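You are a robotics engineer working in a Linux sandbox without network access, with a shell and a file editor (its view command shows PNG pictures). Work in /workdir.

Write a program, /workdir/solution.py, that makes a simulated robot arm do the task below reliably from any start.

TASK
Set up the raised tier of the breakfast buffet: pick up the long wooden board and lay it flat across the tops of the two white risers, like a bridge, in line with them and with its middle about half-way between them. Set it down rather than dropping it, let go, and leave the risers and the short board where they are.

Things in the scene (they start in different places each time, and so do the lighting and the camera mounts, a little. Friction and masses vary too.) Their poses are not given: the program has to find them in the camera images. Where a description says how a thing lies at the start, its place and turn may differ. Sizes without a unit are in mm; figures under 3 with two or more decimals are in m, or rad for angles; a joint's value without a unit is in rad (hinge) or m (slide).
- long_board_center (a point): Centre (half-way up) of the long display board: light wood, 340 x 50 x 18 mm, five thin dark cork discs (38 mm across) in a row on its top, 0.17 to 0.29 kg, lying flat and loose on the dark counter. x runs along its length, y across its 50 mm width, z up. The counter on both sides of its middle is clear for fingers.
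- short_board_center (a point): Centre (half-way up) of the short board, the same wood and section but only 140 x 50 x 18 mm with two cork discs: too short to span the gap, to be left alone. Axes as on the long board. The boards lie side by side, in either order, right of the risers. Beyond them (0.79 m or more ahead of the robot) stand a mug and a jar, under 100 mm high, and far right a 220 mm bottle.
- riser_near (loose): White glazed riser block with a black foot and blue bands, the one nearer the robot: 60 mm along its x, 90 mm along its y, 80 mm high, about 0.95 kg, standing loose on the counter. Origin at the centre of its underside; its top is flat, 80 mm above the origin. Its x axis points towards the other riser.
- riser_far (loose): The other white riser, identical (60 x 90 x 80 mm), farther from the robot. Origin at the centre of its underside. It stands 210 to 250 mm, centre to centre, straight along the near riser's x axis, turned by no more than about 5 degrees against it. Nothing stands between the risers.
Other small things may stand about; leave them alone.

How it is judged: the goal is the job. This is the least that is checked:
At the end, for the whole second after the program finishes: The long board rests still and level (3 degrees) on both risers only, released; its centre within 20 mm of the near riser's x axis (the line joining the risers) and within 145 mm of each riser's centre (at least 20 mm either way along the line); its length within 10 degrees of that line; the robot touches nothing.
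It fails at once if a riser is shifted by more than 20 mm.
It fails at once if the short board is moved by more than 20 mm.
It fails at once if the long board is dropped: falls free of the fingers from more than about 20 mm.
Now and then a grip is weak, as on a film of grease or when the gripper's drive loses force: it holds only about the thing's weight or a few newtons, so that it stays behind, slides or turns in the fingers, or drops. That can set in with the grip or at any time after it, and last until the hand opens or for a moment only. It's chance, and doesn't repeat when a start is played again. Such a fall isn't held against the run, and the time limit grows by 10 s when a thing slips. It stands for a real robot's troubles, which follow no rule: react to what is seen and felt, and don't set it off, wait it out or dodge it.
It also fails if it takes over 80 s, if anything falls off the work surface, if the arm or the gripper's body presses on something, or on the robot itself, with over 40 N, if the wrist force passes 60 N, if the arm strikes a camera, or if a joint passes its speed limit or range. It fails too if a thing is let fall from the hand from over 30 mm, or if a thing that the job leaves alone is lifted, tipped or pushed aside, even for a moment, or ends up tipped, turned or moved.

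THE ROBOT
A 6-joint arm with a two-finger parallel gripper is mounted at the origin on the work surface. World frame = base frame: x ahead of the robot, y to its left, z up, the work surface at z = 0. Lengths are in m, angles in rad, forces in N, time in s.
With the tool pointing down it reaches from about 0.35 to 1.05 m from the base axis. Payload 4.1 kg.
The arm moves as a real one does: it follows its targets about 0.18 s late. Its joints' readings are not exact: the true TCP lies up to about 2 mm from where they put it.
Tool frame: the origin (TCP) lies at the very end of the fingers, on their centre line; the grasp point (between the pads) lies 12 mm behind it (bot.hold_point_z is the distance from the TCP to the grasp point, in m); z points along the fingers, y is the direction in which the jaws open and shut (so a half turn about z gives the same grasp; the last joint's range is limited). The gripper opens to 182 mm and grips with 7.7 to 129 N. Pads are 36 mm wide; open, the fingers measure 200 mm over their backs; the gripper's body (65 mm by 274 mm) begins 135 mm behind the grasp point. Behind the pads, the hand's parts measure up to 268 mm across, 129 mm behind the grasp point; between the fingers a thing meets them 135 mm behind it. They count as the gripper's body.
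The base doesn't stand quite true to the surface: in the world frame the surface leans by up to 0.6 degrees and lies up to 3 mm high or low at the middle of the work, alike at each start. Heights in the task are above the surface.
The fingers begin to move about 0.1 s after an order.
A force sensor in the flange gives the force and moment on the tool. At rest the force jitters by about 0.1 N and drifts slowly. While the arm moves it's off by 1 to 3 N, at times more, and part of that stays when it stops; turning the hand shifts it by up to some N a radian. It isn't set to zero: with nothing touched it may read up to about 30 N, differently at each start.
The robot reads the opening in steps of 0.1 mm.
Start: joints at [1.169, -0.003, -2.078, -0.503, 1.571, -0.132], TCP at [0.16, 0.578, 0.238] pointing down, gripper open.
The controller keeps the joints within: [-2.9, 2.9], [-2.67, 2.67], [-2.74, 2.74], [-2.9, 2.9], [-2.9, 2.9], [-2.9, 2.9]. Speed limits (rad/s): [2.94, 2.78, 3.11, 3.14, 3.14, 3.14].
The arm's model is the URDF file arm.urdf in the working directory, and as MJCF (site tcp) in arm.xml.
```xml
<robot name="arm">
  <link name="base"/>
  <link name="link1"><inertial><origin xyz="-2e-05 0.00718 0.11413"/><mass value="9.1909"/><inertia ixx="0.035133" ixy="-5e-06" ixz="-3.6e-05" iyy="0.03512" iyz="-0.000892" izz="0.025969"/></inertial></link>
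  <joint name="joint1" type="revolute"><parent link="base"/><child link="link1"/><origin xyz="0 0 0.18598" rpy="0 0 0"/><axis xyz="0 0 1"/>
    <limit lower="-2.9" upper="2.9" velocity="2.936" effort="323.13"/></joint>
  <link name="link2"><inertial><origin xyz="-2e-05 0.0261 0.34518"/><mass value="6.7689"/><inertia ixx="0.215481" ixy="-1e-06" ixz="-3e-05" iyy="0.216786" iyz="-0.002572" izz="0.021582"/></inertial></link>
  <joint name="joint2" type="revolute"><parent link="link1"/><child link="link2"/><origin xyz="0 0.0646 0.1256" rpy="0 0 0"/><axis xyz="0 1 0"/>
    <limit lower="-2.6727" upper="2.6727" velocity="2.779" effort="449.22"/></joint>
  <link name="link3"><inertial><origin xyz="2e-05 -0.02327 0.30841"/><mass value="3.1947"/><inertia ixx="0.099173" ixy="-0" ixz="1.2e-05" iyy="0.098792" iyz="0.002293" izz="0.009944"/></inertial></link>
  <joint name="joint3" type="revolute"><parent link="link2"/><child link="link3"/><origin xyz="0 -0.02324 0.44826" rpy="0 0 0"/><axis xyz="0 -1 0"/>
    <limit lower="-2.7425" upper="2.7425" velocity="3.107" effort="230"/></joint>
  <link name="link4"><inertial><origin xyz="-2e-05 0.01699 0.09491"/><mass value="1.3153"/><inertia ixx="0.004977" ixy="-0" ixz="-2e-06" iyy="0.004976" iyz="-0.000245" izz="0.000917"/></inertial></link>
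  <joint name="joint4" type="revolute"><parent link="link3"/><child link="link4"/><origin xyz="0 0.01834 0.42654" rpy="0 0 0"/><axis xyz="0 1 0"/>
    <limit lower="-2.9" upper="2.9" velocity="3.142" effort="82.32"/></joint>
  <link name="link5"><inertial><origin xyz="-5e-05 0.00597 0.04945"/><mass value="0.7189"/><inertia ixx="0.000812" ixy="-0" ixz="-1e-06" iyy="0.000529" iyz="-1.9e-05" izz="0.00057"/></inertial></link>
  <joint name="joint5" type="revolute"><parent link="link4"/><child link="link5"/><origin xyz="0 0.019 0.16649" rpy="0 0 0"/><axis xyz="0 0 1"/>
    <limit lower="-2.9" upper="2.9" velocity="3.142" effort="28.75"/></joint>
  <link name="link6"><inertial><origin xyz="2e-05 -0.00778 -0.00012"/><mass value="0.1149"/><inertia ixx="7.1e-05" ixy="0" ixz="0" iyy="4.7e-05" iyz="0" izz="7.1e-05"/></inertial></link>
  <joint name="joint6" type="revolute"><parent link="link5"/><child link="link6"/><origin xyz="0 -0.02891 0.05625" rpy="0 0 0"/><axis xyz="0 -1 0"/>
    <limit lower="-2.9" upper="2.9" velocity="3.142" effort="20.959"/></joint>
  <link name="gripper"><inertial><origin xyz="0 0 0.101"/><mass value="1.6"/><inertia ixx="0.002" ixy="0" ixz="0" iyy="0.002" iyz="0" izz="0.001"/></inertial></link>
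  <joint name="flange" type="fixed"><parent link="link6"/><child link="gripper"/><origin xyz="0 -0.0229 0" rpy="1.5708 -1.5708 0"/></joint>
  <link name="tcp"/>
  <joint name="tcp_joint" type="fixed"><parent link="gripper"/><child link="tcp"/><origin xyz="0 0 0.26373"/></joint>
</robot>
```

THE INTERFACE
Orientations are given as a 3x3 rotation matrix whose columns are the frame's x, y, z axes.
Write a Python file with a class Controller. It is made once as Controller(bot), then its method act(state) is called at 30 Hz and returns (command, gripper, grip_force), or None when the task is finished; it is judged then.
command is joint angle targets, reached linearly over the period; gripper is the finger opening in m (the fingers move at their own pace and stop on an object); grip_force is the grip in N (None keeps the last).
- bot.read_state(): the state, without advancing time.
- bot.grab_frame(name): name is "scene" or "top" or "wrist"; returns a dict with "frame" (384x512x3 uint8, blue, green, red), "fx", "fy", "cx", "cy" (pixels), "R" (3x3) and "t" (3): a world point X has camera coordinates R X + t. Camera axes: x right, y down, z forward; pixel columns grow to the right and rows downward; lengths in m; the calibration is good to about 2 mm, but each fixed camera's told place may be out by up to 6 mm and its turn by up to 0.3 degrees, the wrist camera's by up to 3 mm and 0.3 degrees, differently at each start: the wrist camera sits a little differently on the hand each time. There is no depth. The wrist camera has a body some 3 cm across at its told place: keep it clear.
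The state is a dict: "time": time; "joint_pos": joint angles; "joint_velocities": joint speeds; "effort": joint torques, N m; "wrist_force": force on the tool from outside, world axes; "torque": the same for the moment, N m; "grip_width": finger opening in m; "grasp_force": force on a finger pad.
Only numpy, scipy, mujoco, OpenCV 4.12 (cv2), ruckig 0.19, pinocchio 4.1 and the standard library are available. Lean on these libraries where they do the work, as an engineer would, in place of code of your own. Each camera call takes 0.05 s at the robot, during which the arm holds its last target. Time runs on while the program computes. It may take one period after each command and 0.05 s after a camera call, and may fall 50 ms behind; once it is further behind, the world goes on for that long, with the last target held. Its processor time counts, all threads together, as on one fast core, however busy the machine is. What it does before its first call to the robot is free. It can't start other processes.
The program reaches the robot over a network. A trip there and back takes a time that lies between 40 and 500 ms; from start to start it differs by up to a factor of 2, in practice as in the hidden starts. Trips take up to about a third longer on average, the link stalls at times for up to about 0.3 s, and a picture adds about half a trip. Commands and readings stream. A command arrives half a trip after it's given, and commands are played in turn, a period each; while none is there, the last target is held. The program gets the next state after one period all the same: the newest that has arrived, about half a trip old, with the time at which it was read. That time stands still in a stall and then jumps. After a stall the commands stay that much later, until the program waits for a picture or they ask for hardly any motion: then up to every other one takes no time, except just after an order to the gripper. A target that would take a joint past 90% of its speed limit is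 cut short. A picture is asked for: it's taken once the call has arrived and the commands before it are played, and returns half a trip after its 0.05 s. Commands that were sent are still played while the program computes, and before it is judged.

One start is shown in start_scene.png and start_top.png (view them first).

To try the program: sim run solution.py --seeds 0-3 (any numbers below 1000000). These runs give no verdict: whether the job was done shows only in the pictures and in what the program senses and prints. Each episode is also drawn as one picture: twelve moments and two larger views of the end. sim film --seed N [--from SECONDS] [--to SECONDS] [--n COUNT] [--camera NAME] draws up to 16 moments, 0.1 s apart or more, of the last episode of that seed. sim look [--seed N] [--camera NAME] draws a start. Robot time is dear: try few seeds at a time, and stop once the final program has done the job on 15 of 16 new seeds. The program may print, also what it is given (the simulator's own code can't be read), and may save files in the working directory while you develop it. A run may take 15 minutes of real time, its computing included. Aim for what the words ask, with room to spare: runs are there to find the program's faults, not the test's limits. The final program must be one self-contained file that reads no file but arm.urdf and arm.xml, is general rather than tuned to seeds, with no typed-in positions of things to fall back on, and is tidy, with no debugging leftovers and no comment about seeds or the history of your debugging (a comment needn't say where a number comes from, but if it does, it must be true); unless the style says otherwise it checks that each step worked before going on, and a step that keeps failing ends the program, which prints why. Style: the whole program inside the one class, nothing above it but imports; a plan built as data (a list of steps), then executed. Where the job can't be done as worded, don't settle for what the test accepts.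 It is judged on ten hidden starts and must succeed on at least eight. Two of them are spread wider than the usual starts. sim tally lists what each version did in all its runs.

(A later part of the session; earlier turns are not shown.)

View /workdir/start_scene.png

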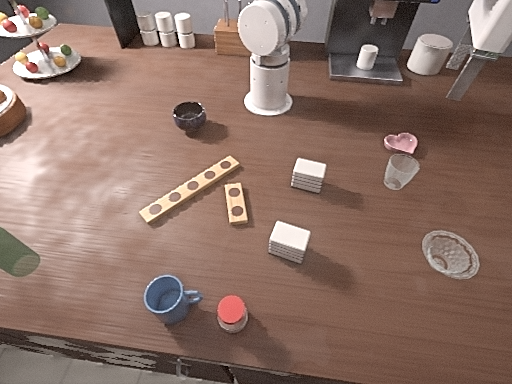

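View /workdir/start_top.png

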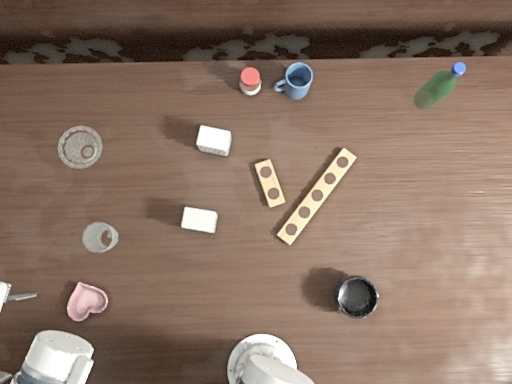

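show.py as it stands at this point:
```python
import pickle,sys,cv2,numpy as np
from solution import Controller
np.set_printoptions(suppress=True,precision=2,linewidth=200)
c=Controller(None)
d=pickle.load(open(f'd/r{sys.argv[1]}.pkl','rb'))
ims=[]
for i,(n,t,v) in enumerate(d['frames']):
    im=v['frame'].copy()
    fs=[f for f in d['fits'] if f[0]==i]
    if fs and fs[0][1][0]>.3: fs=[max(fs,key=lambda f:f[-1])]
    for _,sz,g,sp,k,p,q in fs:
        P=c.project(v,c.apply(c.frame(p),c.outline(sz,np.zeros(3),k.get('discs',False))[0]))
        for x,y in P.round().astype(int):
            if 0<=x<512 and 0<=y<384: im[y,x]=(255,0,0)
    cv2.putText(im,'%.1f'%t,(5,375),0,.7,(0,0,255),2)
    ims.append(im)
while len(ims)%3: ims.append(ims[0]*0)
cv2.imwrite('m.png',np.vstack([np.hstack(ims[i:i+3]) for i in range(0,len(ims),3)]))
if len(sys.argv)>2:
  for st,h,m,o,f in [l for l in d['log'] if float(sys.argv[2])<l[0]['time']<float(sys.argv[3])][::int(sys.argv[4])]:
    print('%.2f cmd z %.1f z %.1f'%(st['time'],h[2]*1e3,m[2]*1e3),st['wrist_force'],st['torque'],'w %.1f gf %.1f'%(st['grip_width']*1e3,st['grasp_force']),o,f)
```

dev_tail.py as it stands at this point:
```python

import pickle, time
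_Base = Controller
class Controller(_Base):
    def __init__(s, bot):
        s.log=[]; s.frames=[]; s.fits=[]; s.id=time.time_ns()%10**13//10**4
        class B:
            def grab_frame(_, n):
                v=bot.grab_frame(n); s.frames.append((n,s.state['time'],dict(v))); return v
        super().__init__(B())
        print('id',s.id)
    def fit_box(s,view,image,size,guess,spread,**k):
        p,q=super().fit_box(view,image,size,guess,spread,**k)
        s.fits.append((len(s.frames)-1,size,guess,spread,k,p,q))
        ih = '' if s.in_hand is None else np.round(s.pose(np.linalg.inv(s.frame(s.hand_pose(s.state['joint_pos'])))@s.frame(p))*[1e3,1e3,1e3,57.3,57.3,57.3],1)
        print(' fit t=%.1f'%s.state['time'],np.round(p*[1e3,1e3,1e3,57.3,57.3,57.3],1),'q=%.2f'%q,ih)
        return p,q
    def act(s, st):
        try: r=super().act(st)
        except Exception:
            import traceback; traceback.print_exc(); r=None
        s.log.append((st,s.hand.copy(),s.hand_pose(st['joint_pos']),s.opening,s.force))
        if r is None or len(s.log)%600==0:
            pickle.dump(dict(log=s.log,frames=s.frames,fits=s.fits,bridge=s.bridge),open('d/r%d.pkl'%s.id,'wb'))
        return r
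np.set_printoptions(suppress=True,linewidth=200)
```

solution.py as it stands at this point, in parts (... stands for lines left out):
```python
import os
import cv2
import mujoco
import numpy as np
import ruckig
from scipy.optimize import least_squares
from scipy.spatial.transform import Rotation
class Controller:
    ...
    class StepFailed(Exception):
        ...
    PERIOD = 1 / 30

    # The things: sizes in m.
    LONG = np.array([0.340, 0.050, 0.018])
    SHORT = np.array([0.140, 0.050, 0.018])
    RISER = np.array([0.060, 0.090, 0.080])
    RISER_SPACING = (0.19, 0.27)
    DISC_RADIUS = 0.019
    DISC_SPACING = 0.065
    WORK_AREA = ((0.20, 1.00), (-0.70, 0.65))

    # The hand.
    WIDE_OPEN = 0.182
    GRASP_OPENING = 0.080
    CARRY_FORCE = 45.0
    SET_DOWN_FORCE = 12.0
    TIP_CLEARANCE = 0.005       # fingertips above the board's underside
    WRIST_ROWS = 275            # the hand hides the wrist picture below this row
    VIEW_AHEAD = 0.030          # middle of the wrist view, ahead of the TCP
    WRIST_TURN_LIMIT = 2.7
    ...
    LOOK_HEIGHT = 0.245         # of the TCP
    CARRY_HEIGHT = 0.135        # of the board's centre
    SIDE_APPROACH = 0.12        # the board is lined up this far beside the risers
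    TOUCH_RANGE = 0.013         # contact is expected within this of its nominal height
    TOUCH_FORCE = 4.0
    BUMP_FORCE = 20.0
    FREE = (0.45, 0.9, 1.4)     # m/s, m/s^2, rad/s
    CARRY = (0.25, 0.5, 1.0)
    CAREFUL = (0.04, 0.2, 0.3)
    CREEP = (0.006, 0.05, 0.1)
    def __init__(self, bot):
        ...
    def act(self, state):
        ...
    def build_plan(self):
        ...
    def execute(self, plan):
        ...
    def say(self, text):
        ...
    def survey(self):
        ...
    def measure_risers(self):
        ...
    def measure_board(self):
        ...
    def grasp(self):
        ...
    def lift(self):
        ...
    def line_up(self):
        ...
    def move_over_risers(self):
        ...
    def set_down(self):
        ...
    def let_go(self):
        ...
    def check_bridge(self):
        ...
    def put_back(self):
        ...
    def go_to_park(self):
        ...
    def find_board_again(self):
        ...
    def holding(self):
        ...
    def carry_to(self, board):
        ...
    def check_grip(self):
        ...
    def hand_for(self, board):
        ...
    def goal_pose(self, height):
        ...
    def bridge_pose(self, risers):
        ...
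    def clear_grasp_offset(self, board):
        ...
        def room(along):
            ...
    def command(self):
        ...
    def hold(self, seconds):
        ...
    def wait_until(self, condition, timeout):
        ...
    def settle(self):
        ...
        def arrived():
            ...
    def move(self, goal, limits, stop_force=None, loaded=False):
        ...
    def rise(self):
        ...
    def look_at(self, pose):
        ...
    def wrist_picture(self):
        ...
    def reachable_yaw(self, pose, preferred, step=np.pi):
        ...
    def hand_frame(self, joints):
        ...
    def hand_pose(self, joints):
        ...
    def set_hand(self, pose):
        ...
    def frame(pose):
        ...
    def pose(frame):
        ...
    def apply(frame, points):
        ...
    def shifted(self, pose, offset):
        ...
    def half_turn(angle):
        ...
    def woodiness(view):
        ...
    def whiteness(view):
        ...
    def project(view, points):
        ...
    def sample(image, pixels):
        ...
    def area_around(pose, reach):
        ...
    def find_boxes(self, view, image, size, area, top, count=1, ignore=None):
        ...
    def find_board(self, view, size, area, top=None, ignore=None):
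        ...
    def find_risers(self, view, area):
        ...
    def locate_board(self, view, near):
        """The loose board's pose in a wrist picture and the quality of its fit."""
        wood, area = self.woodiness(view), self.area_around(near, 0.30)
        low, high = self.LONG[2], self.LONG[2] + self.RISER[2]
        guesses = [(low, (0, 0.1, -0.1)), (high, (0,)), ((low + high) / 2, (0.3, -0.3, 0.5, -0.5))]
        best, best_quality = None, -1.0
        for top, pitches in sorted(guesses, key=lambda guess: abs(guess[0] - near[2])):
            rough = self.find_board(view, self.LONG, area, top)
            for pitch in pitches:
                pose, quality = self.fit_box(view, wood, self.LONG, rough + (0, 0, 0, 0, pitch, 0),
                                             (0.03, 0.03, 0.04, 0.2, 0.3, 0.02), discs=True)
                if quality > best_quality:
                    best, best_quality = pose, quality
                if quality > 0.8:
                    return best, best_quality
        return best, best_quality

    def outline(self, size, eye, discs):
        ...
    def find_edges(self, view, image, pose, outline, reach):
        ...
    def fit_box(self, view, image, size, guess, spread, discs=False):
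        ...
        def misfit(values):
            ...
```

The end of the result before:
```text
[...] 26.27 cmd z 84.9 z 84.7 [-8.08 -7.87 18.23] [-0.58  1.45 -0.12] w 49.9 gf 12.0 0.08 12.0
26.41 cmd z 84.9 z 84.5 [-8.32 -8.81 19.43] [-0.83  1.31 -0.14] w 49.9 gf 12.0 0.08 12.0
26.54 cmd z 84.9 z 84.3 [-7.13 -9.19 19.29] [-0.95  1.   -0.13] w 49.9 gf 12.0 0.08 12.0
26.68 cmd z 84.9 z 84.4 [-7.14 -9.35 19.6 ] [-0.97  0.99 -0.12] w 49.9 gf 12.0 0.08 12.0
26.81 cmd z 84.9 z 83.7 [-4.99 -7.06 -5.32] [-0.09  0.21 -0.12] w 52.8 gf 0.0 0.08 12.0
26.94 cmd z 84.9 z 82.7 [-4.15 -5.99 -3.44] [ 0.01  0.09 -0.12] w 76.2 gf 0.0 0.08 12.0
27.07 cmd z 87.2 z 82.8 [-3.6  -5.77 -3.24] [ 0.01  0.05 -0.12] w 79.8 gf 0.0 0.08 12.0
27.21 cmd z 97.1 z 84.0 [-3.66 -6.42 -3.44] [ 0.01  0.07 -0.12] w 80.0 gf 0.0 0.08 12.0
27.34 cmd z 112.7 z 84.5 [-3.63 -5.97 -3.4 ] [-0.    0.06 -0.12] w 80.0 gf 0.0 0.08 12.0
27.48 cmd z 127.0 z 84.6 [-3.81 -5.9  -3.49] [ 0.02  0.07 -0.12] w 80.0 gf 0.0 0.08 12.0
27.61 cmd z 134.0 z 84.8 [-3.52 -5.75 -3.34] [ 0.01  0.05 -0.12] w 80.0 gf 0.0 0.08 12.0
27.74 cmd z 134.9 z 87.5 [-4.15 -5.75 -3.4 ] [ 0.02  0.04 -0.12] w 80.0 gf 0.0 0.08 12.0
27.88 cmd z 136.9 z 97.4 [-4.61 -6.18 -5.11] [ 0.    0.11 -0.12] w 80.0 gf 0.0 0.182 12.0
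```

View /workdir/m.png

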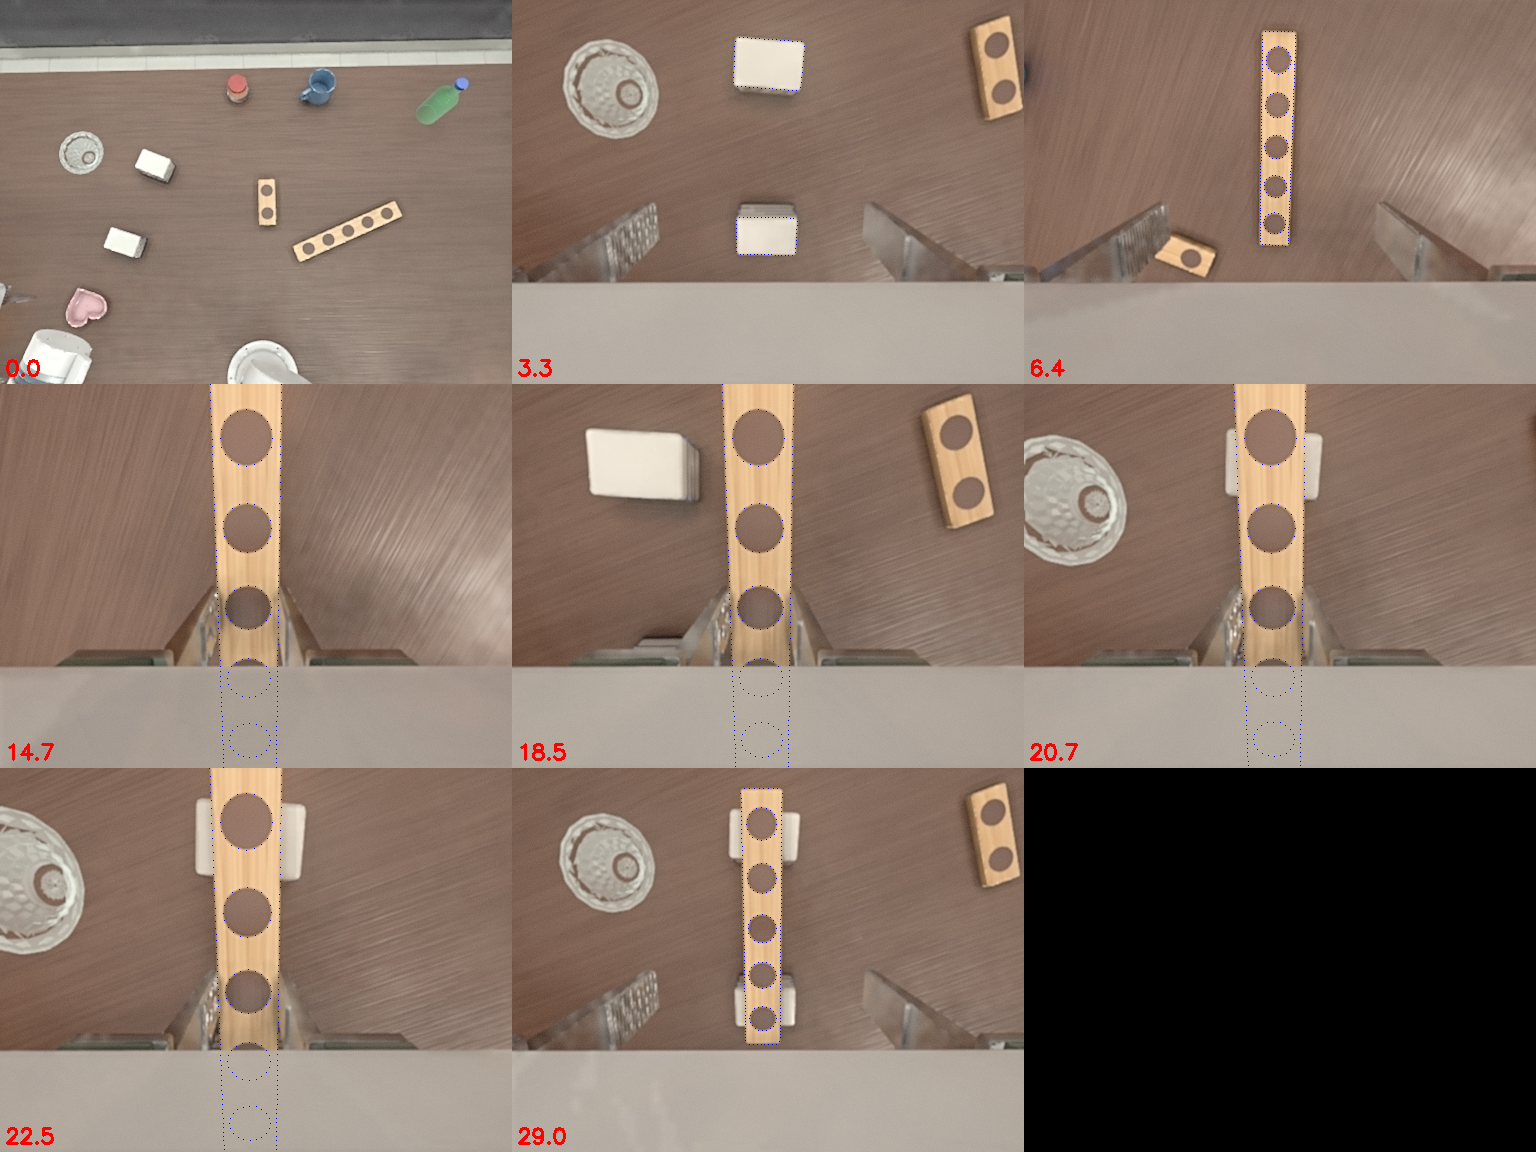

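```bash
cd /workdir; cat > cal.py <<'E'
import pickle,sys,cv2,numpy as np
from solution import Controller
from scipy.optimize import least_squares
np.set_printoptions(suppress=True,precision=2,linewidth=200)
c=Controller(None)
d=pickle.load(open(f'd/r{sys.argv[1]}.pkl','rb'))
for i,sz,g,sp,k,p,q in d['fits']:
  if sz[0]<.3: continue
  v=dict(d['frames'][i][2]); v['frame']=v['frame'][:275]
  for name,im in (('wood',c.woodiness(v)),('green',v['frame'][...,1].astype('f4')),('gray',cv2.cvtColor(v['frame'],cv2.COLOR_BGR2GRAY).astype('f4'))):
    p0=p.copy();p0[5]=0
    p2,q2=c.fit_box(v,im,sz,p0,sp[:5]+(1e-3,),**k)
    im=cv2.GaussianBlur(im,(0,0),.8)
    P,E,N,_=c.find_edges(v,im,p2,c.outline(sz,np.zeros(3),True),2.5)
    disc=(np.abs(P[:,1])<.0195)&(np.abs(P[:,0])<.16); kk=np.round(P[:,0]/c.DISC_SPACING)
    def r(x):
        Q=P.copy(); Q[disc,0]+=kk[disc]*x[6]*1e-3
        return np.r_[np.sum((c.project(v,c.apply(c.frame(np.r_[x[:5],0]),Q))-E)*N,1)+np.where(disc,x[5],x[7]),x[6]*.1]
    s=least_squares(r,np.r_[p2[:5],0,0,0],loss='cauchy',f_scale=.3,x_scale='jac')
    print(i,name,p2*[1e3,1e3,1e3,57.3,57.3,57.3],round(q2,2),'| z %.1f pitch %.2f discbias %.2f dspacing %.2f edgebias %.2f mad %.2f'%(s.x[2]*1e3,s.x[4]*57.3,*s.x[5:],np.median(abs(s.fun))))
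E
python3 cal.py 355242057
```

```text
2 wood [ 409.87 -260.8     6.98  -67.71    0.31   -0.  ] 1.0 | z 7.4 pitch 0.10 discbias 1.21 dspacing 0.30 edgebias 0.78 mad 0.16
2 green [ 409.83 -260.85    8.16  -67.71    0.3     0.  ] 1.0 | z 6.7 pitch 0.14 discbias 0.42 dspacing 0.50 edgebias 0.39 mad 0.12
2 gray [ 409.83 -260.85    8.16  -67.71    0.29    0.  ] 1.0 | z 6.7 pitch 0.12 discbias 0.41 dspacing 0.50 edgebias 0.39 mad 0.11
3 wood [ 410.11 -259.46  136.51  -67.6     0.99   -0.  ] 0.91 | z 127.6 pitch 0.58 discbias 0.23 dspacing 2.87 edgebias 1.78 mad 0.16
3 green [ 410.23 -259.49  136.73  -67.69    0.94   -0.  ] 0.89 | z 134.7 pitch 0.66 discbias 0.15 dspacing 0.72 edgebias 0.22 mad 0.15
3 gray [ 410.2  -259.49  136.63  -67.68    0.88   -0.  ] 0.89 | z 134.8 pitch 0.67 discbias 0.15 dspacing 0.69 edgebias 0.20 mad 0.15
4 wood [456.16 238.53 135.9  -20.11  -0.19  -0.  ] 0.91 | z 130.5 pitch -0.38 discbias 0.50 dspacing 1.96 edgebias 1.24 mad 0.10
4 green [456.24 238.54 136.37 -20.13  -0.03  -0.  ] 0.89 | z 131.5 pitch -0.66 discbias -0.14 dspacing 1.55 edgebias 0.36 mad 0.16
4 gray [456.23 238.56 136.28 -20.14  -0.09  -0.  ] 0.89 | z 131.5 pitch -0.64 discbias -0.16 dspacing 1.57 edgebias 0.39 mad 0.17
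5 wood [497.47 351.26 135.59 -20.06  -0.54  -0.  ] 0.94 | z 134.0 pitch -0.53 discbias 0.92 dspacing 0.89 edgebias 0.80 mad 0.16
5 green [497.58 351.44 136.02 -20.19  -0.08  -0.  ] 0.74 | z 132.6 pitch -0.55 discbias -0.00 dspacing 1.14 edgebias 0.21 mad 0.14
5 gray [497.56 351.39 135.89 -20.16  -0.13  -0.  ] 0.73 | z 132.1 pitch -0.55 discbias -0.06 dspacing 1.31 edgebias 0.27 mad 0.16
6 wood [496.11 353.1  101.89 -20.06  -0.04  -0.  ] 0.92 | z 101.9 pitch 0.26 discbias 1.05 dspacing 0.43 edgebias 0.62 mad 0.16
6 green [496.26 353.27 101.92 -20.2    0.29  -0.  ] 0.74 | z 99.7 pitch 0.09 discbias 0.08 dspacing 0.92 edgebias 0.07 mad 0.16
6 gray [496.26 353.27 101.91 -20.2    0.35  -0.  ] 0.74 | z 100.4 pitch 0.13 discbias 0.14 dspacing 0.74 edgebias -0.03 mad 0.15
7 wood [498.89 353.97  90.66 -20.2    0.94  -0.  ] 1.0 | z 89.3 pitch 0.38 discbias 1.11 dspacing 0.47 edgebias 1.01 mad 0.21
7 green [498.83 353.91  90.32 -20.23   0.87  -0.  ] 0.83 | z 89.8 pitch 0.32 discbias 0.40 dspacing 0.36 edgebias 0.19 mad 0.13
7 gray [498.81 353.91  90.38 -20.22   0.85  -0.  ] 0.83 | z 89.8 pitch 0.32 discbias 0.39 dspacing 0.36 edgebias 0.19 mad 0.13
```

```bash
cd /workdir; sed -i 's/DISC_SPACING = 0.065/DISC_SPACING = 0.0655/; s/(0.03, 0.03, 0.04, 0.2, 0.3, 0.02)/(0.03, 0.03, 0.04, 0.2, 0.3, 1e-3)/' solution.py; cat solution.py dev_tail.py > dev.py; sim run dev.py --seeds 7-12
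```

```text
seed 7: ran (30.74 s, 0.7 s of it while the program computed)
  peaks (forces smoothed over 0.04 s; joint_speed as a share of its limit): {'wrist_N': 25.11, 'joint_speed': 0.6}
  printed:
    id 365713697
     fit t=4.0 [439.1 181.   40.  -22.5   0.    0. ] q=1.00 
     fit t=4.0 [648.1  91.4  39.7 -18.7   0.   -0. ] q=1.00 
     fit t=7.0 [ 438.  -387.     5.5   46.6    0.7   -0. ] q=1.00 
     fit t=15.0 [ 437.9 -385.5  135.2   46.6   -0.     0. ] q=0.82 [ 1.7  0.9  4.6  0.1 -0.8 -0. ]
     fit t=18.5 [493.8  24.8 137.7 -23.4   0.7  -0. ] q=0.77 [ 0.5 -0.9  7.7 -0.1 -0.2 -0. ]
     fit t=20.7 [543.5 137.5 136.9 -23.1   0.7   0. ] q=0.83 [-0.2  0.4  9.7  0.1  0.5 -0. ]
     fit t=22.5 [544.3 136.  101.9 -23.2  -0.1  -0. ] q=0.82 [ 0.5  0.1  9.5  0.   0.4 -0. ]
     fit t=29.0 [546.1 136.3  88.6 -23.2   0.1  -0. ] q=1.00 
    [ 29.0 s] board off by 2.3 mm along, 1.1 mm across, -0.3 mm up; skew 0.0 deg, slope 0.1 deg
    [ 29.0 s] done: the board bridges the risers
seed 8: ran (28.82 s, 0.7 s of it while the program computed)
  peaks (forces smoothed over 0.04 s; joint_speed as a share of its limit): {'wrist_N': 25.37, 'joint_speed': 0.34}
  printed:
    id 365701491
     fit t=3.7 [376.7 229.3  40.1  11.2  -0.   -0. ] q=1.00 
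     fit t=3.7 [589.8 270.8  39.7   8.6  -0.   -0. ] q=1.00 
     fit t=6.1 [ 459.8 -145.2    6.9  -50.8   -0.4   -0. ] q=1.00 
     fit t=14.1 [ 458.3 -144.8  135.7  -50.9    0.5   -0. ] q=0.91 [-1.2 -0.3  5.2  0.1  0.8 -0. ]
     fit t=16.9 [506.6 132.  137.4  10.9   0.   -0. ] q=0.82 [-0.7 -0.2  7.7  0.   0.9 -0. ]
     fit t=19.0 [483.3 251.1 135.   11.    0.1   0. ] q=0.84 [-0.5  0.9  7.5  0.   1.  -0. ]
     fit t=20.7 [483.7 250.1 102.1  10.9  -0.1  -0. ] q=0.86 [-0.   0.3  7.6 -0.   0.9 -0. ]
     fit t=27.1 [486.1 250.3  88.6  10.9  -0.1  -0. ] q=1.00 
    [ 27.1 s] board off by 2.9 mm along, -0.3 mm across, -0.3 mm up; skew -0.1 deg, slope -0.1 deg
    [ 27.1 s] done: the board bridges the risers
seed 9: ran (29.98 s, 0.72 s of it while the program computed)
  peaks (forces smoothed over 0.04 s; joint_speed as a share of its limit): {'wrist_N': 9.23, 'joint_speed': 0.29}
  printed:
    id 365698164
     fit t=3.9 [425.4 333.6  39.9 -31.7  -0.   -0. ] q=1.00 
     fit t=3.9 [632.3 205.9  39.9 -33.3   0.   -0. ] q=1.00 
     fit t=6.6 [ 534.6 -193.2    6.7   85.5    0.4    0. ] q=1.00 
     fit t=14.2 [ 531.6 -191.6  135.4  -94.5    0.1   -0. ] q=0.92 [-1.4 -2.8  4.8 -0.   0.5 -0. ]
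     fit t=17.4 [465.9 167.8 137.9 -31.7   0.9   0. ] q=0.82 [-1.4 -2.5  7.8 -0.   1.3 -0. ]
     fit t=19.5 [529.4 270.4 135.8 -31.8  -0.1   0. ] q=0.86 [-1.4 -1.6  8.5 -0.1  1.2 -0. ]
     fit t=21.1 [528.8 270.  101.8 -31.7   0.1  -0.1] q=0.81 [-1.3 -1.6  8.3 -0.1  1.4 -0. ]
     fit t=28.3 [528.9 268.5  88.9 -31.7  -0.2  -0. ] q=1.00 
    [ 28.3 s] board off by 0.7 mm along, -1.0 mm across, -0.0 mm up; skew -0.0 deg, slope -0.2 deg
    [ 28.3 s] done: the board bridges the risers
seed 10: stopped at 10.06 s: the force at the wrist passed 60 N (10.06 s, 0.72 s of it while the program computed)
  peaks (forces smoothed over 0.04 s; joint_speed as a share of its limit): {'wrist_N': 66.56, 'joint_speed': 0.4}
  printed:
    id 365724854
     fit t=3.6 [365.  225.3  39.9   9.7  -0.   -0. ] q=1.00 
     fit t=3.6 [600.5 264.   39.8   6.1   0.   -0. ] q=1.00 
     fit t=6.1 [ 504.6 -181.2    3.4   27.     0.4   -0. ] q=1.00 
seed 11: stopped at 10.79 s: the force at the wrist passed 60 N (10.79 s, 0.57 s of it while the program computed)
  peaks (forces smoothed over 0.04 s; joint_speed as a share of its limit): {'wrist_N': 69.09, 'joint_speed': 0.38}
  printed:
    id 367207895
     fit t=3.6 [324.6 324.6  39.8   4.6  -0.   -0. ] q=1.00 
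     fit t=3.6 [543.7 342.2  39.7   6.1   0.    0. ] q=1.00 
     fit t=6.4 [ 425.2 -176.8    4.6  -67.4    0.    -0. ] q=1.00 
seed 12: ran (29.23 s, 0.82 s of it while the program computed)
  peaks (forces smoothed over 0.04 s; joint_speed as a share of its limit): {'wrist_N': 24.29, 'joint_speed': 0.46}
  printed:
    id 368818789
     fit t=4.1 [478.1  71.4  40.   -5.9   0.   -0. ] q=1.00 
     fit t=4.1 [697.3  48.4  40.2  -6.5  -0.    0. ] q=1.00 
     fit t=6.7 [ 570.8 -377.6    6.7   34.7    0.6    0. ] q=1.00 
     fit t=14.4 [ 569.5 -377.3  136.4   34.6    0.3    0. ] q=0.95 [-0.4  0.9  5.7 -0.  -0.3 -0. ]
     fit t=17.3 [575.4 -61.2 136.5  -6.1  -0.7  -0. ] q=0.94 [-0.2 -0.6  6.8 -0.1 -0.9 -0. ]
     fit t=19.4 [587.5  60.2 134.6  -6.    0.2  -0. ] q=0.93 [-0.4  0.   6.5 -0.1 -0.7 -0. ]
     fit t=21.1 [588.   60.2 102.3  -6.   -0.    0. ] q=0.94 [-0.1  0.1  6.7 -0.1 -0.7 -0. ]
     fit t=27.6 [590.5  60.3  89.   -6.    0.1  -0. ] q=1.00 
    [ 27.6 s] board off by 2.8 mm along, 0.7 mm across, -0.1 mm up; skew -0.1 deg, slope 0.1 deg
    [ 27.6 s] done: the board bridges the risers
seed 7 drawn, picture: /workdir/pics/film_13_7.png
seed 8 drawn, picture: /workdir/pics/film_13_8.png
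seed 9 drawn, picture: /workdir/pics/film_13_9.png
seed 10 drawn, picture: /workdir/pics/film_13_10.png
seed 11 drawn, picture: /workdir/pics/film_13_11.png
seed 12 drawn, picture: /workdir/pics/film_13_12.png
6 run
```

```bash
cd /workdir; python3 - <<'E'
s=open('dev_tail.py').read()
s=s.replace("len(s.log)%600==0","len(s.log)%15==0")
open('dev_tail.py','w').write(s)
E
ls d; for i in 365713697 365701491 365698164 368818789; do python3 cal.py $i | grep -v green | cut -c1-200| sed -n '1,2p;11,12p'; python3 show.py $i 9.5 13.5 8;python3 show.py $i 22.5 26 6; done; sim film --seed 10 --from 9 --to 10.1 --n 8 --camera wrist
```

```text
p1799213188522943540.pkl
p1799213189090638072.pkl
p1799213189131317841.pkl
p1799213189972844537.pkl
p1799213194232459332.pkl
p1799213194440426905.pkl
r355242057.pkl
r365698164.pkl
r365701491.pkl
r365713697.pkl
r368818789.pkl
2 wood [ 437.99 -387.04    5.48   46.6     0.74   -0.  ] 1.0 | z 7.7 pitch 0.72 discbias 0.98 dspacing -0.23 edgebias 0.42 mad 0.13
2 gray [ 437.79 -386.9     6.04   46.57    0.41   -0.  ] 1.0 | z 6.8 pitch 0.37 discbias 0.50 dspacing -0.07 edgebias 0.28 mad 0.14
7 wood [546.13 136.35  88.53 -23.21   0.12  -0.  ] 1.0 | z 90.4 pitch 0.45 discbias 0.85 dspacing -0.28 edgebias 0.34 mad 0.19
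7 gray [546.05 136.28  88.13 -23.18   0.02  -0.  ] 0.88 | z 91.4 pitch 0.55 discbias 0.56 dspacing -0.58 edgebias -0.28 mad 0.26
9.53 cmd z 26.5 z 29.4 [ 2.24 -6.87 -0.03] [-0.14 -0.06 -0.03] w 80.0 gf 0.0 0.08 45.0
9.80 cmd z 26.4 z 27.5 [ 1.92 -7.91  0.98] [-0.16 -0.05 -0.02] w 80.0 gf 0.0 0.08 45.0
10.07 cmd z 20.5 z 27.3 [ 2.34 -7.88  1.14] [-0.15 -0.07 -0.04] w 80.0 gf 0.0 0.08 45.0
10.33 cmd z 9.8 z 26.6 [ 2.06 -7.35  0.28] [-0.16 -0.06 -0.02] w 80.0 gf 0.0 0.08 45.0
10.60 cmd z 1.9 z 23.7 [ 2.24 -7.62  1.12] [-0.15 -0.06 -0.03] w 80.0 gf 0.0 0.08 45.0
10.87 cmd z 1.5 z 13.4 [ 2.12 -7.74  0.92] [-0.16 -0.06 -0.04] w 80.0 gf 0.0 0.08 45.0
11.13 cmd z 1.5 z 3.7 [ 2.21 -7.54  0.44] [-0.16 -0.07 -0.03] w 80.0 gf 0.0 0.08 45.0
11.40 cmd z 1.5 z 1.7 [-3.4  -0.92 14.6 ] [ 2.23  1.87 -0.07] w 80.0 gf 6.9 0.08 45.0
11.67 cmd z 1.5 z 1.6 [-2.55 -1.5  12.6 ] [ 2.11  1.71 -0.06] w 80.1 gf 5.9 0.08 45.0
11.93 cmd z 1.5 z 1.7 [-2.46 -1.47 12.78] [ 2.12  1.71 -0.04] w 80.1 gf 5.9 0.0 45.0
12.20 cmd z 1.5 z 1.7 [-2.56 -1.52 12.57] [ 2.1   1.71 -0.05] w 80.1 gf 5.9 0.0 45.0
12.47 cmd z 1.5 z 1.7 [  4.29 -11.17   5.47] [-0.87 -0.63 -0.  ] w 49.8 gf 54.5 0.0 45.0
12.73 cmd z 1.5 z 1.7 [-1.65 -3.61 17.13] [ 1.41  1.36 -0.01] w 49.8 gf 49.3 0.0 45.0
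13.00 cmd z 10.5 z 1.6 [-3.65 -1.1  17.2 ] [ 2.16  2.03 -0.  ] w 49.8 gf 48.5 0.0 45.0
13.27 cmd z 52.2 z 1.6 [-3.82 -1.16 17.1 ] [ 2.15  2.04 -0.01] w 49.8 gf 48.5 0.0 45.0
22.54 cmd z 92.2 z 92.4 [ 1.2  -9.41 -1.85] [-0.18 -0.01 -0.11] w 49.8 gf 45.0 0.0 12.0
22.74 cmd z 92.2 z 92.4 [ 1.49 -9.17 -1.75] [-0.18 -0.02 -0.13] w 49.8 gf 45.0 0.0 12.0
22.94 cmd z 91.6 z 92.4 [ 1.23 -9.19 -1.71] [-0.18 -0.02 -0.13] w 49.8 gf 45.0 0.0 12.0
23.14 cmd z 90.4 z 92.4 [ 1.26 -9.09 -1.69] [-0.17 -0.01 -0.12] w 49.9 gf 12.0 0.0 12.0
23.34 cmd z 89.2 z 92.4 [ 1.53 -8.94 -1.84] [-0.19 -0.02 -0.13] w 49.9 gf 12.0 0.0 12.0
23.54 cmd z 88.0 z 91.8 [ 0.7  -9.   -2.21] [-0.18 -0.01 -0.13] w 49.9 gf 12.0 0.0 12.0
23.74 cmd z 86.8 z 90.5 [ 1.95 -9.27 -2.13] [-0.18 -0.02 -0.13] w 49.9 gf 12.0 0.0 12.0
23.94 cmd z 85.6 z 89.4 [ 1.3  -9.3  -2.54] [-0.2  -0.   -0.13] w 49.9 gf 12.0 0.0 12.0
24.14 cmd z 84.4 z 88.2 [ 0.85 -9.51 -2.2 ] [-0.19 -0.   -0.13] w 49.9 gf 12.0 0.0 12.0
24.34 cmd z 83.2 z 87.0 [ 0.86 -9.21 -1.68] [-0.18 -0.01 -0.12] w 49.9 gf 12.0 0.0 12.0
24.54 cmd z 82.0 z 85.8 [ 1.01 -9.94 -1.7 ] [-0.19  0.03 -0.13] w 49.9 gf 12.0 0.0 12.0
24.74 cmd z 80.8 z 84.8 [ 1.17 -9.42  0.2 ] [ 0.    0.09 -0.18] w 49.9 gf 12.0 0.0 12.0
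24.94 cmd z 79.6 z 83.5 [ 2.16 -9.44  0.22] [-0.08  0.07 -0.15] w 49.9 gf 12.0 0.0 12.0
25.14 cmd z 79.0 z 82.6 [-1.48 -9.83  7.77] [-0.    0.73 -0.08] w 49.9 gf 12.0 0.0 12.0
25.34 cmd z 82.4 z 82.6 [-2.66 -8.99 16.97] [-0.09  1.24 -0.11] w 49.9 gf 12.0 0.0 12.0
25.54 cmd z 82.6 z 82.5 [-6.19 -9.92 26.35] [-0.37  1.84 -0.14] w 49.9 gf 12.0 0.08 12.0
25.74 cmd z 82.6 z 82.0 [ -3.81 -12.46  25.22] [-1.14  1.22 -0.16] w 49.9 gf 12.0 0.08 12.0
25.94 cmd z 82.6 z 82.0 [ -3.8  -12.39  25.1 ] [-1.14  1.21 -0.17] w 49.9 gf 12.0 0.08 12.0
2 wood [ 459.79 -145.19    6.86  -50.85   -0.36   -0.  ] 1.0 | z 9.2 pitch -0.69 discbias 0.79 dspacing -0.25 edgebias 0.30 mad 0.13
2 gray [ 459.9  -145.11    7.9   -50.84   -0.31   -0.  ] 1.0 | z 9.5 pitch -0.34 discbias 0.49 dspacing -0.26 edgebias 0.27 mad 0.15
7 wood [486.13 250.35  88.63  10.9   -0.15  -0.  ] 1.0 | z 90.7 pitch 0.09 discbias 0.94 dspacing -0.30 edgebias 0.36 mad 0.17
7 gray [486.11 250.14  88.53  10.91  -0.1   -0.  ] 0.84 | z 89.0 pitch -0.13 discbias 0.39 dspacing 0.04 edgebias 0.12 mad 0.32
9.51 cmd z 13.9 z 27.9 [0.68 7.67 6.24] [ 0.13  0.02 -0.01] w 80.0 gf 0.0 0.08 45.0
9.78 cmd z 4.3 z 25.4 [1.04 7.2  7.21] [ 0.13  0.01 -0.03] w 80.0 gf 0.0 0.08 45.0
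10.04 cmd z 2.9 z 14.8 [0.54 7.38 5.72] [ 0.13  0.03 -0.01] w 80.0 gf 0.0 0.08 45.0
10.31 cmd z 2.9 z 5.0 [1.17 7.58 6.  ] [ 0.14  0.02 -0.02] w 80.0 gf 0.0 0.08 45.0
10.57 cmd z 2.9 z 3.0 [0.69 7.17 6.52] [ 0.13  0.01 -0.03] w 80.0 gf 0.0 0.08 45.0
10.84 cmd z 2.9 z 3.1 [0.84 7.39 6.76] [ 0.13  0.01 -0.03] w 80.0 gf 0.0 0.08 45.0
11.11 cmd z 2.9 z 3.1 [0.86 7.35 6.47] [ 0.13  0.02 -0.02] w 80.0 gf 0.0 0.0 45.0
11.38 cmd z 2.9 z 3.1 [0.97 7.27 6.89] [ 0.13  0.01 -0.03] w 80.0 gf 0.0 0.0 45.0
11.64 cmd z 2.9 z 2.5 [-1.88  4.8   6.65] [-0.17  0.45 -0.13] w 49.8 gf 47.9 0.0 45.0
11.91 cmd z 2.9 z 2.5 [0.76 7.05 6.49] [ 0.18  0.   -0.02] w 49.8 gf 45.0 0.0 45.0
12.18 cmd z 11.8 z 2.6 [0.61 7.07 6.51] [ 0.19  0.01 -0.02] w 49.8 gf 45.0 0.0 45.0
12.44 cmd z 53.5 z 2.5 [0.8  7.11 6.34] [ 0.17  0.   -0.02] w 49.8 gf 45.0 0.0 45.0
12.71 cmd z 106.5 z 7.1 [0.77 7.38 1.85] [ 0.14  0.04 -0.03] w 49.8 gf 45.0 0.0 45.0
12.97 cmd z 130.0 z 40.7 [0.9  6.99 2.22] [ 0.17  0.08 -0.04] w 49.8 gf 45.0 0.0 45.0
13.24 cmd z 131.0 z 94.3 [0.93 6.79 3.84] [ 0.11  0.   -0.02] w 49.8 gf 45.0 0.0 45.0
22.52 cmd z 85.5 z 88.8 [-1.65  4.52  3.97] [ 0.04  0.14 -0.05] w 49.9 gf 12.0 0.0 12.0
22.72 cmd z 84.3 z 87.7 [-1.84  4.35  4.17] [ 0.04  0.17 -0.05] w 49.9 gf 12.0 0.0 12.0
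22.92 cmd z 83.1 z 86.5 [-2.21  3.84  4.63] [ 0.04  0.17 -0.05] w 49.9 gf 12.0 0.0 12.0
23.12 cmd z 81.9 z 85.3 [-2.02  4.62  4.77] [ 0.06  0.16 -0.06] w 49.9 gf 12.0 0.0 12.0
23.32 cmd z 80.7 z 84.2 [-1.91  3.83  5.59] [-0.06  0.36 -0.01] w 49.9 gf 12.0 0.0 12.0
23.52 cmd z 80.6 z 83.4 [-3.96  3.17 13.05] [ 0.    0.92 -0.01] w 49.9 gf 12.0 0.0 12.0
23.72 cmd z 83.4 z 83.4 [-6.25  2.82 22.08] [-0.12  1.35 -0.02] w 49.9 gf 12.0 0.0 12.0
23.92 cmd z 83.4 z 83.2 [-8.23  1.97 30.91] [-0.42  1.74 -0.05] w 49.9 gf 12.0 0.08 12.0
24.12 cmd z 83.4 z 83.1 [-7.69  1.73 30.89] [-0.41  1.57 -0.02] w 49.9 gf 12.0 0.08 12.0
24.32 cmd z 83.4 z 82.2 [-2.23  3.77  5.63] [-0.    0.21 -0.06] w 58.4 gf 0.0 0.08 12.0
24.52 cmd z 84.6 z 81.6 [-1.36  4.08  6.58] [ 0.05  0.14 -0.05] w 79.6 gf 0.0 0.08 12.0
24.72 cmd z 99.3 z 83.0 [-1.62  4.11  6.14] [ 0.04  0.14 -0.05] w 80.0 gf 0.0 0.08 12.0
24.92 cmd z 122.5 z 83.3 [-1.46  4.1   6.07] [ 0.04  0.14 -0.05] w 80.0 gf 0.0 0.08 12.0
25.12 cmd z 133.1 z 84.9 [-1.55  3.88  5.15] [ 0.05  0.1  -0.05] w 80.0 gf 0.0 0.08 12.0
25.32 cmd z 134.3 z 99.7 [-1.7   4.41  6.07] [ 0.06  0.12 -0.05] w 80.0 gf 0.0 0.182 12.0
25.52 cmd z 154.9 z 122.6 [-1.78  4.88  6.  ] [ 0.04  0.14 -0.06] w 80.0 gf 0.0 0.182 12.0
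25.72 cmd z 201.2 z 132.3 [-1.54  4.16  6.21] [ 0.04  0.1  -0.06] w 80.0 gf 0.0 0.182 12.0
25.92 cmd z 237.9 z 134.6 [-1.45  4.49  5.13] [ 0.06  0.11 -0.06] w 119.2 gf 0.0 0.182 12.0
2 wood [ 534.57 -193.23    6.67   85.53    0.47    0.  ] 1.0 | z 9.4 pitch 0.54 discbias 0.89 dspacing -0.22 edgebias 0.30 mad 0.13
2 gray [ 534.65 -193.16    7.78   85.55    0.45    0.  ] 1.0 | z 9.1 pitch 0.47 discbias 0.39 dspacing -0.20 edgebias 0.16 mad 0.12
7 wood [528.93 268.54  88.9  -31.74  -0.16  -0.  ] 1.0 | z 91.0 pitch 0.14 discbias 1.09 dspacing -0.32 edgebias 0.51 mad 0.17
7 gray [528.91 268.5   89.08 -31.74  -0.14  -0.  ] 0.88 | z 89.2 pitch -0.25 discbias 0.32 dspacing 0.04 edgebias 0.15 mad 0.26
9.52 cmd z 21.7 z 28.5 [-8.17 -2.21 -5.33] [-0.06  0.03  0.08] w 80.0 gf 0.0 0.08 45.0
9.78 cmd z 11.0 z 27.6 [-8.41 -2.31 -4.62] [-0.03 -0.    0.08] w 80.0 gf 0.0 0.08 45.0
10.05 cmd z 3.1 z 22.1 [-8.59 -1.99 -5.11] [-0.03  0.01  0.09] w 80.0 gf 0.0 0.08 45.0
10.32 cmd z 2.7 z 11.3 [-7.74 -1.85 -4.97] [-0.02  0.    0.08] w 80.0 gf 0.0 0.08 45.0
10.58 cmd z 2.7 z 3.2 [-7.98 -1.93 -5.49] [-0.04  0.01  0.09] w 80.0 gf 0.0 0.08 45.0
10.85 cmd z 2.7 z 2.8 [-8.   -1.93 -4.88] [-0.02  0.01  0.08] w 80.0 gf 0.0 0.08 45.0
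11.12 cmd z 2.7 z 2.9 [-8.04 -1.82 -5.06] [-0.03  0.    0.08] w 80.0 gf 0.0 0.08 45.0
11.38 cmd z 2.7 z 2.9 [-8.14 -1.88 -5.18] [-0.02 -0.    0.07] w 80.0 gf 0.0 0.0 45.0
11.65 cmd z 2.7 z 2.8 [-8.07 -1.94 -5.  ] [-0.03  0.01  0.09] w 80.0 gf 0.0 0.0 45.0
11.92 cmd z 2.7 z 2.7 [-11.32  -0.96   3.22] [0.34 1.   0.07] w 49.8 gf 45.0 0.0 45.0
12.18 cmd z 3.2 z 2.7 [-11.35  -0.61   3.39] [0.35 0.99 0.06] w 49.8 gf 45.0 0.0 45.0
12.45 cmd z 23.3 z 2.7 [-11.22  -0.74   3.28] [0.35 1.   0.07] w 49.8 gf 45.0 0.0 45.0
12.72 cmd z 74.7 z 2.7 [-11.09  -0.86   3.25] [0.35 0.99 0.06] w 49.8 gf 45.0 0.0 45.0
12.98 cmd z 119.4 z 18.3 [-7.95 -2.13 -8.39] [-0.06 -0.04  0.07] w 49.8 gf 45.0 0.0 45.0
13.25 cmd z 131.0 z 63.9 [-7.61 -3.28 -8.5 ] [-0.05  0.03  0.07] w 49.8 gf 45.0 0.0 45.0
22.53 cmd z 86.9 z 90.2 [-6.32 -3.26 -4.02] [ 0.11 -0.14  0.15] w 49.9 gf 12.0 0.0 12.0
22.73 cmd z 85.7 z 89.0 [-6.91 -4.04 -3.91] [ 0.08 -0.12  0.16] w 49.9 gf 12.0 0.0 12.0
22.93 cmd z 84.5 z 87.8 [-7.69 -2.65 -4.44] [ 0.26 -0.08  0.18] w 49.9 gf 12.0 0.0 12.0
23.13 cmd z 83.3 z 86.6 [-7.07 -3.62 -3.86] [ 0.17 -0.18  0.18] w 49.9 gf 12.0 0.0 12.0
23.33 cmd z 82.1 z 85.4 [-6.42 -2.69 -4.07] [ 0.24 -0.22  0.17] w 49.9 gf 12.0 0.0 12.0
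23.53 cmd z 80.9 z 84.2 [-5.95 -3.02 -3.98] [ 0.24 -0.22  0.15] w 49.9 gf 12.0 0.0 12.0
23.73 cmd z 79.7 z 83.0 [-6.58 -3.23 -4.24] [ 0.27 -0.25  0.17] w 49.9 gf 12.0 0.0 12.0
23.93 cmd z 78.5 z 81.8 [-6.65 -3.48 -4.03] [ 0.27 -0.22  0.17] w 49.9 gf 12.0 0.0 12.0
24.13 cmd z 77.3 z 80.5 [-6.74 -3.5  -4.29] [ 0.25 -0.22  0.17] w 49.9 gf 12.0 0.0 12.0
24.33 cmd z 76.1 z 79.4 [-6.34 -3.17 -4.03] [ 0.24 -0.22  0.15] w 49.9 gf 12.0 0.0 12.0
24.53 cmd z 74.9 z 78.2 [-6.28 -3.29 -4.15] [ 0.23 -0.2   0.15] w 49.9 gf 12.0 0.0 12.0
24.73 cmd z 74.8 z 76.9 [-6.05 -2.9  -3.76] [ 0.26 -0.17  0.16] w 49.9 gf 12.0 0.0 12.0
24.93 cmd z 77.4 z 75.8 [-7.25 -3.04 -4.17] [ 0.27 -0.23  0.17] w 49.9 gf 12.0 0.0 12.0
25.13 cmd z 77.4 z 74.6 [-6.95 -2.63 -4.17] [ 0.23 -0.23  0.17] w 49.9 gf 12.0 0.08 12.0
25.33 cmd z 77.4 z 74.4 [-7.14 -2.91 -4.39] [ 0.2  -0.12  0.16] w 49.9 gf 12.0 0.08 12.0
25.53 cmd z 77.4 z 74.8 [-7.02 -3.58 -5.73] [-0.03 -0.03  0.15] w 61.8 gf 0.0 0.08 12.0
25.73 cmd z 78.6 z 76.3 [-6.66 -4.32 -5.22] [-0.04 -0.03  0.15] w 79.7 gf 0.0 0.08 12.0
25.93 cmd z 93.2 z 76.6 [-7.13 -4.17 -5.62] [-0.05 -0.04  0.16] w 80.0 gf 0.0 0.08 12.0
2 wood [ 570.8  -377.53    6.64   34.67    0.63    0.  ] 1.0 | z 8.9 pitch 0.51 discbias 0.98 dspacing -0.21 edgebias 0.45 mad 0.09
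2 gray [ 570.93 -377.47    7.21   34.67    0.5    -0.  ] 1.0 | z 9.0 pitch 0.47 discbias 0.41 dspacing -0.19 edgebias 0.00 mad 0.09
7 wood [590.54  60.27  88.95  -6.04   0.12  -0.  ] 1.0 | z 91.1 pitch 0.36 discbias 0.96 dspacing -0.31 edgebias 0.37 mad 0.13
7 gray [590.56  60.07  88.65  -6.01   0.31  -0.  ] 0.85 | z 89.2 pitch 0.28 discbias 0.32 dspacing 0.05 edgebias -0.03 mad 0.27
9.53 cmd z 26.1 z 28.7 [ 2.88  9.69 -2.02] [-0.49  0.11 -0.19] w 80.0 gf 0.0 0.08 45.0
9.79 cmd z 16.4 z 28.1 [ 2.58  9.96 -2.  ] [-0.5   0.09 -0.18] w 80.0 gf 0.0 0.08 45.0
10.06 cmd z 6.0 z 26.4 [ 3.39  9.49 -1.94] [-0.55  0.08 -0.22] w 80.0 gf 0.0 0.08 45.0
10.32 cmd z 2.7 z 16.1 [ 3.96  9.9  -2.3 ] [-0.53  0.12 -0.21] w 80.0 gf 0.0 0.08 45.0
10.59 cmd z 2.7 z 6.1 [ 3.29 10.46 -2.36] [-0.55  0.12 -0.2 ] w 80.0 gf 0.0 0.08 45.0
10.86 cmd z 2.7 z 2.8 [ 2.63  9.71 -1.61] [-0.49  0.07 -0.18] w 80.0 gf 0.0 0.08 45.0
11.12 cmd z 2.7 z 2.9 [ 2.28  9.4  -2.01] [-0.49  0.07 -0.17] w 80.0 gf 0.0 0.08 45.0
11.39 cmd z 2.7 z 2.8 [ 2.01  9.58 -1.86] [-0.49  0.08 -0.17] w 80.0 gf 0.0 0.0 45.0
11.66 cmd z 2.7 z 2.9 [ 2.26  9.74 -1.9 ] [-0.49  0.08 -0.17] w 80.0 gf 0.0 0.0 45.0
11.93 cmd z 2.7 z 2.8 [ 2.36  9.56 -1.95] [-0.51  0.07 -0.17] w 58.9 gf 0.0 0.0 45.0
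12.19 cmd z 2.7 z 2.9 [ 2.5   9.51 -0.96] [-0.44  0.17 -0.15] w 49.8 gf 45.0 0.0 45.0
12.46 cmd z 8.9 z 2.9 [ 0.18 11.27  6.72] [ 0.16  0.91 -0.19] w 49.8 gf 45.0 0.0 45.0
12.72 cmd z 46.5 z 2.8 [ 0.2  11.69  7.35] [ 0.22  0.95 -0.18] w 49.8 gf 45.0 0.0 45.0
12.99 cmd z 100.9 z 4.6 [ 3.23 10.64 -6.89] [-0.55  0.08 -0.19] w 49.8 gf 45.0 0.0 45.0
13.26 cmd z 128.9 z 40.4 [ 3.03 10.12 -4.92] [-0.59  0.03 -0.19] w 49.8 gf 45.0 0.0 45.0
22.52 cmd z 88.9 z 92.0 [ 3.51 10.08 -5.26] [-0.53  0.17  0.05] w 49.9 gf 12.0 0.0 12.0
22.73 cmd z 87.7 z 90.9 [ 3.22 10.15 -4.97] [-0.52  0.14  0.06] w 49.9 gf 12.0 0.0 12.0
22.93 cmd z 86.5 z 89.7 [ 3.03 10.66 -4.68] [-0.53  0.13  0.08] w 49.9 gf 12.0 0.0 12.0
23.12 cmd z 85.3 z 88.5 [ 2.64 10.44 -4.34] [-0.52  0.13  0.08] w 49.9 gf 12.0 0.0 12.0
23.32 cmd z 84.1 z 87.3 [ 3.03 10.31 -4.57] [-0.52  0.15  0.07] w 49.9 gf 12.0 0.0 12.0
23.52 cmd z 82.9 z 86.1 [ 3.59 10.51 -4.81] [-0.52  0.16  0.07] w 49.9 gf 12.0 0.0 12.0
23.73 cmd z 81.7 z 84.9 [ 3.54 10.72 -5.06] [-0.55  0.17  0.06] w 49.9 gf 12.0 0.0 12.0
23.93 cmd z 80.5 z 83.7 [ 3.54 11.02 -3.96] [-0.56  0.17  0.06] w 49.9 gf 12.0 0.0 12.0
24.12 cmd z 82.8 z 83.7 [ 0.86 10.95  8.46] [-0.29  1.21  0.07] w 49.9 gf 12.0 0.0 12.0
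24.32 cmd z 83.7 z 83.6 [-1.57 11.16 17.56] [-0.4   1.72  0.07] w 49.9 gf 12.0 0.08 12.0
24.52 cmd z 83.7 z 83.6 [-2.81 10.61 21.44] [-0.42  1.94  0.06] w 49.9 gf 12.0 0.08 12.0
24.73 cmd z 83.7 z 83.5 [-2.64 10.68 21.32] [-0.43  1.94  0.05] w 49.9 gf 12.0 0.08 12.0
24.93 cmd z 83.9 z 82.1 [ 3.72 10.91 -2.53] [-0.55  0.19  0.06] w 77.7 gf 0.0 0.08 12.0
25.12 cmd z 92.7 z 82.0 [ 3.37 10.83 -2.33] [-0.55  0.17  0.07] w 80.0 gf 0.0 0.08 12.0
25.32 cmd z 115.5 z 83.2 [ 2.98 10.31 -2.81] [-0.55  0.15  0.08] w 80.0 gf 0.0 0.08 12.0
25.52 cmd z 131.9 z 84.2 [ 3.34 10.88 -2.53] [-0.57  0.15  0.07] w 80.0 gf 0.0 0.08 12.0
25.73 cmd z 133.8 z 95.4 [ 2.96 10.91 -3.69] [-0.55  0.2   0.08] w 80.0 gf 0.0 0.182 12.0
25.93 cmd z 144.5 z 120.6 [ 2.78 11.56 -1.87] [-0.56  0.16  0.07] w 80.0 gf 0.0 0.182 12.0
picture: /workdir/pics/part_0_10.png
```

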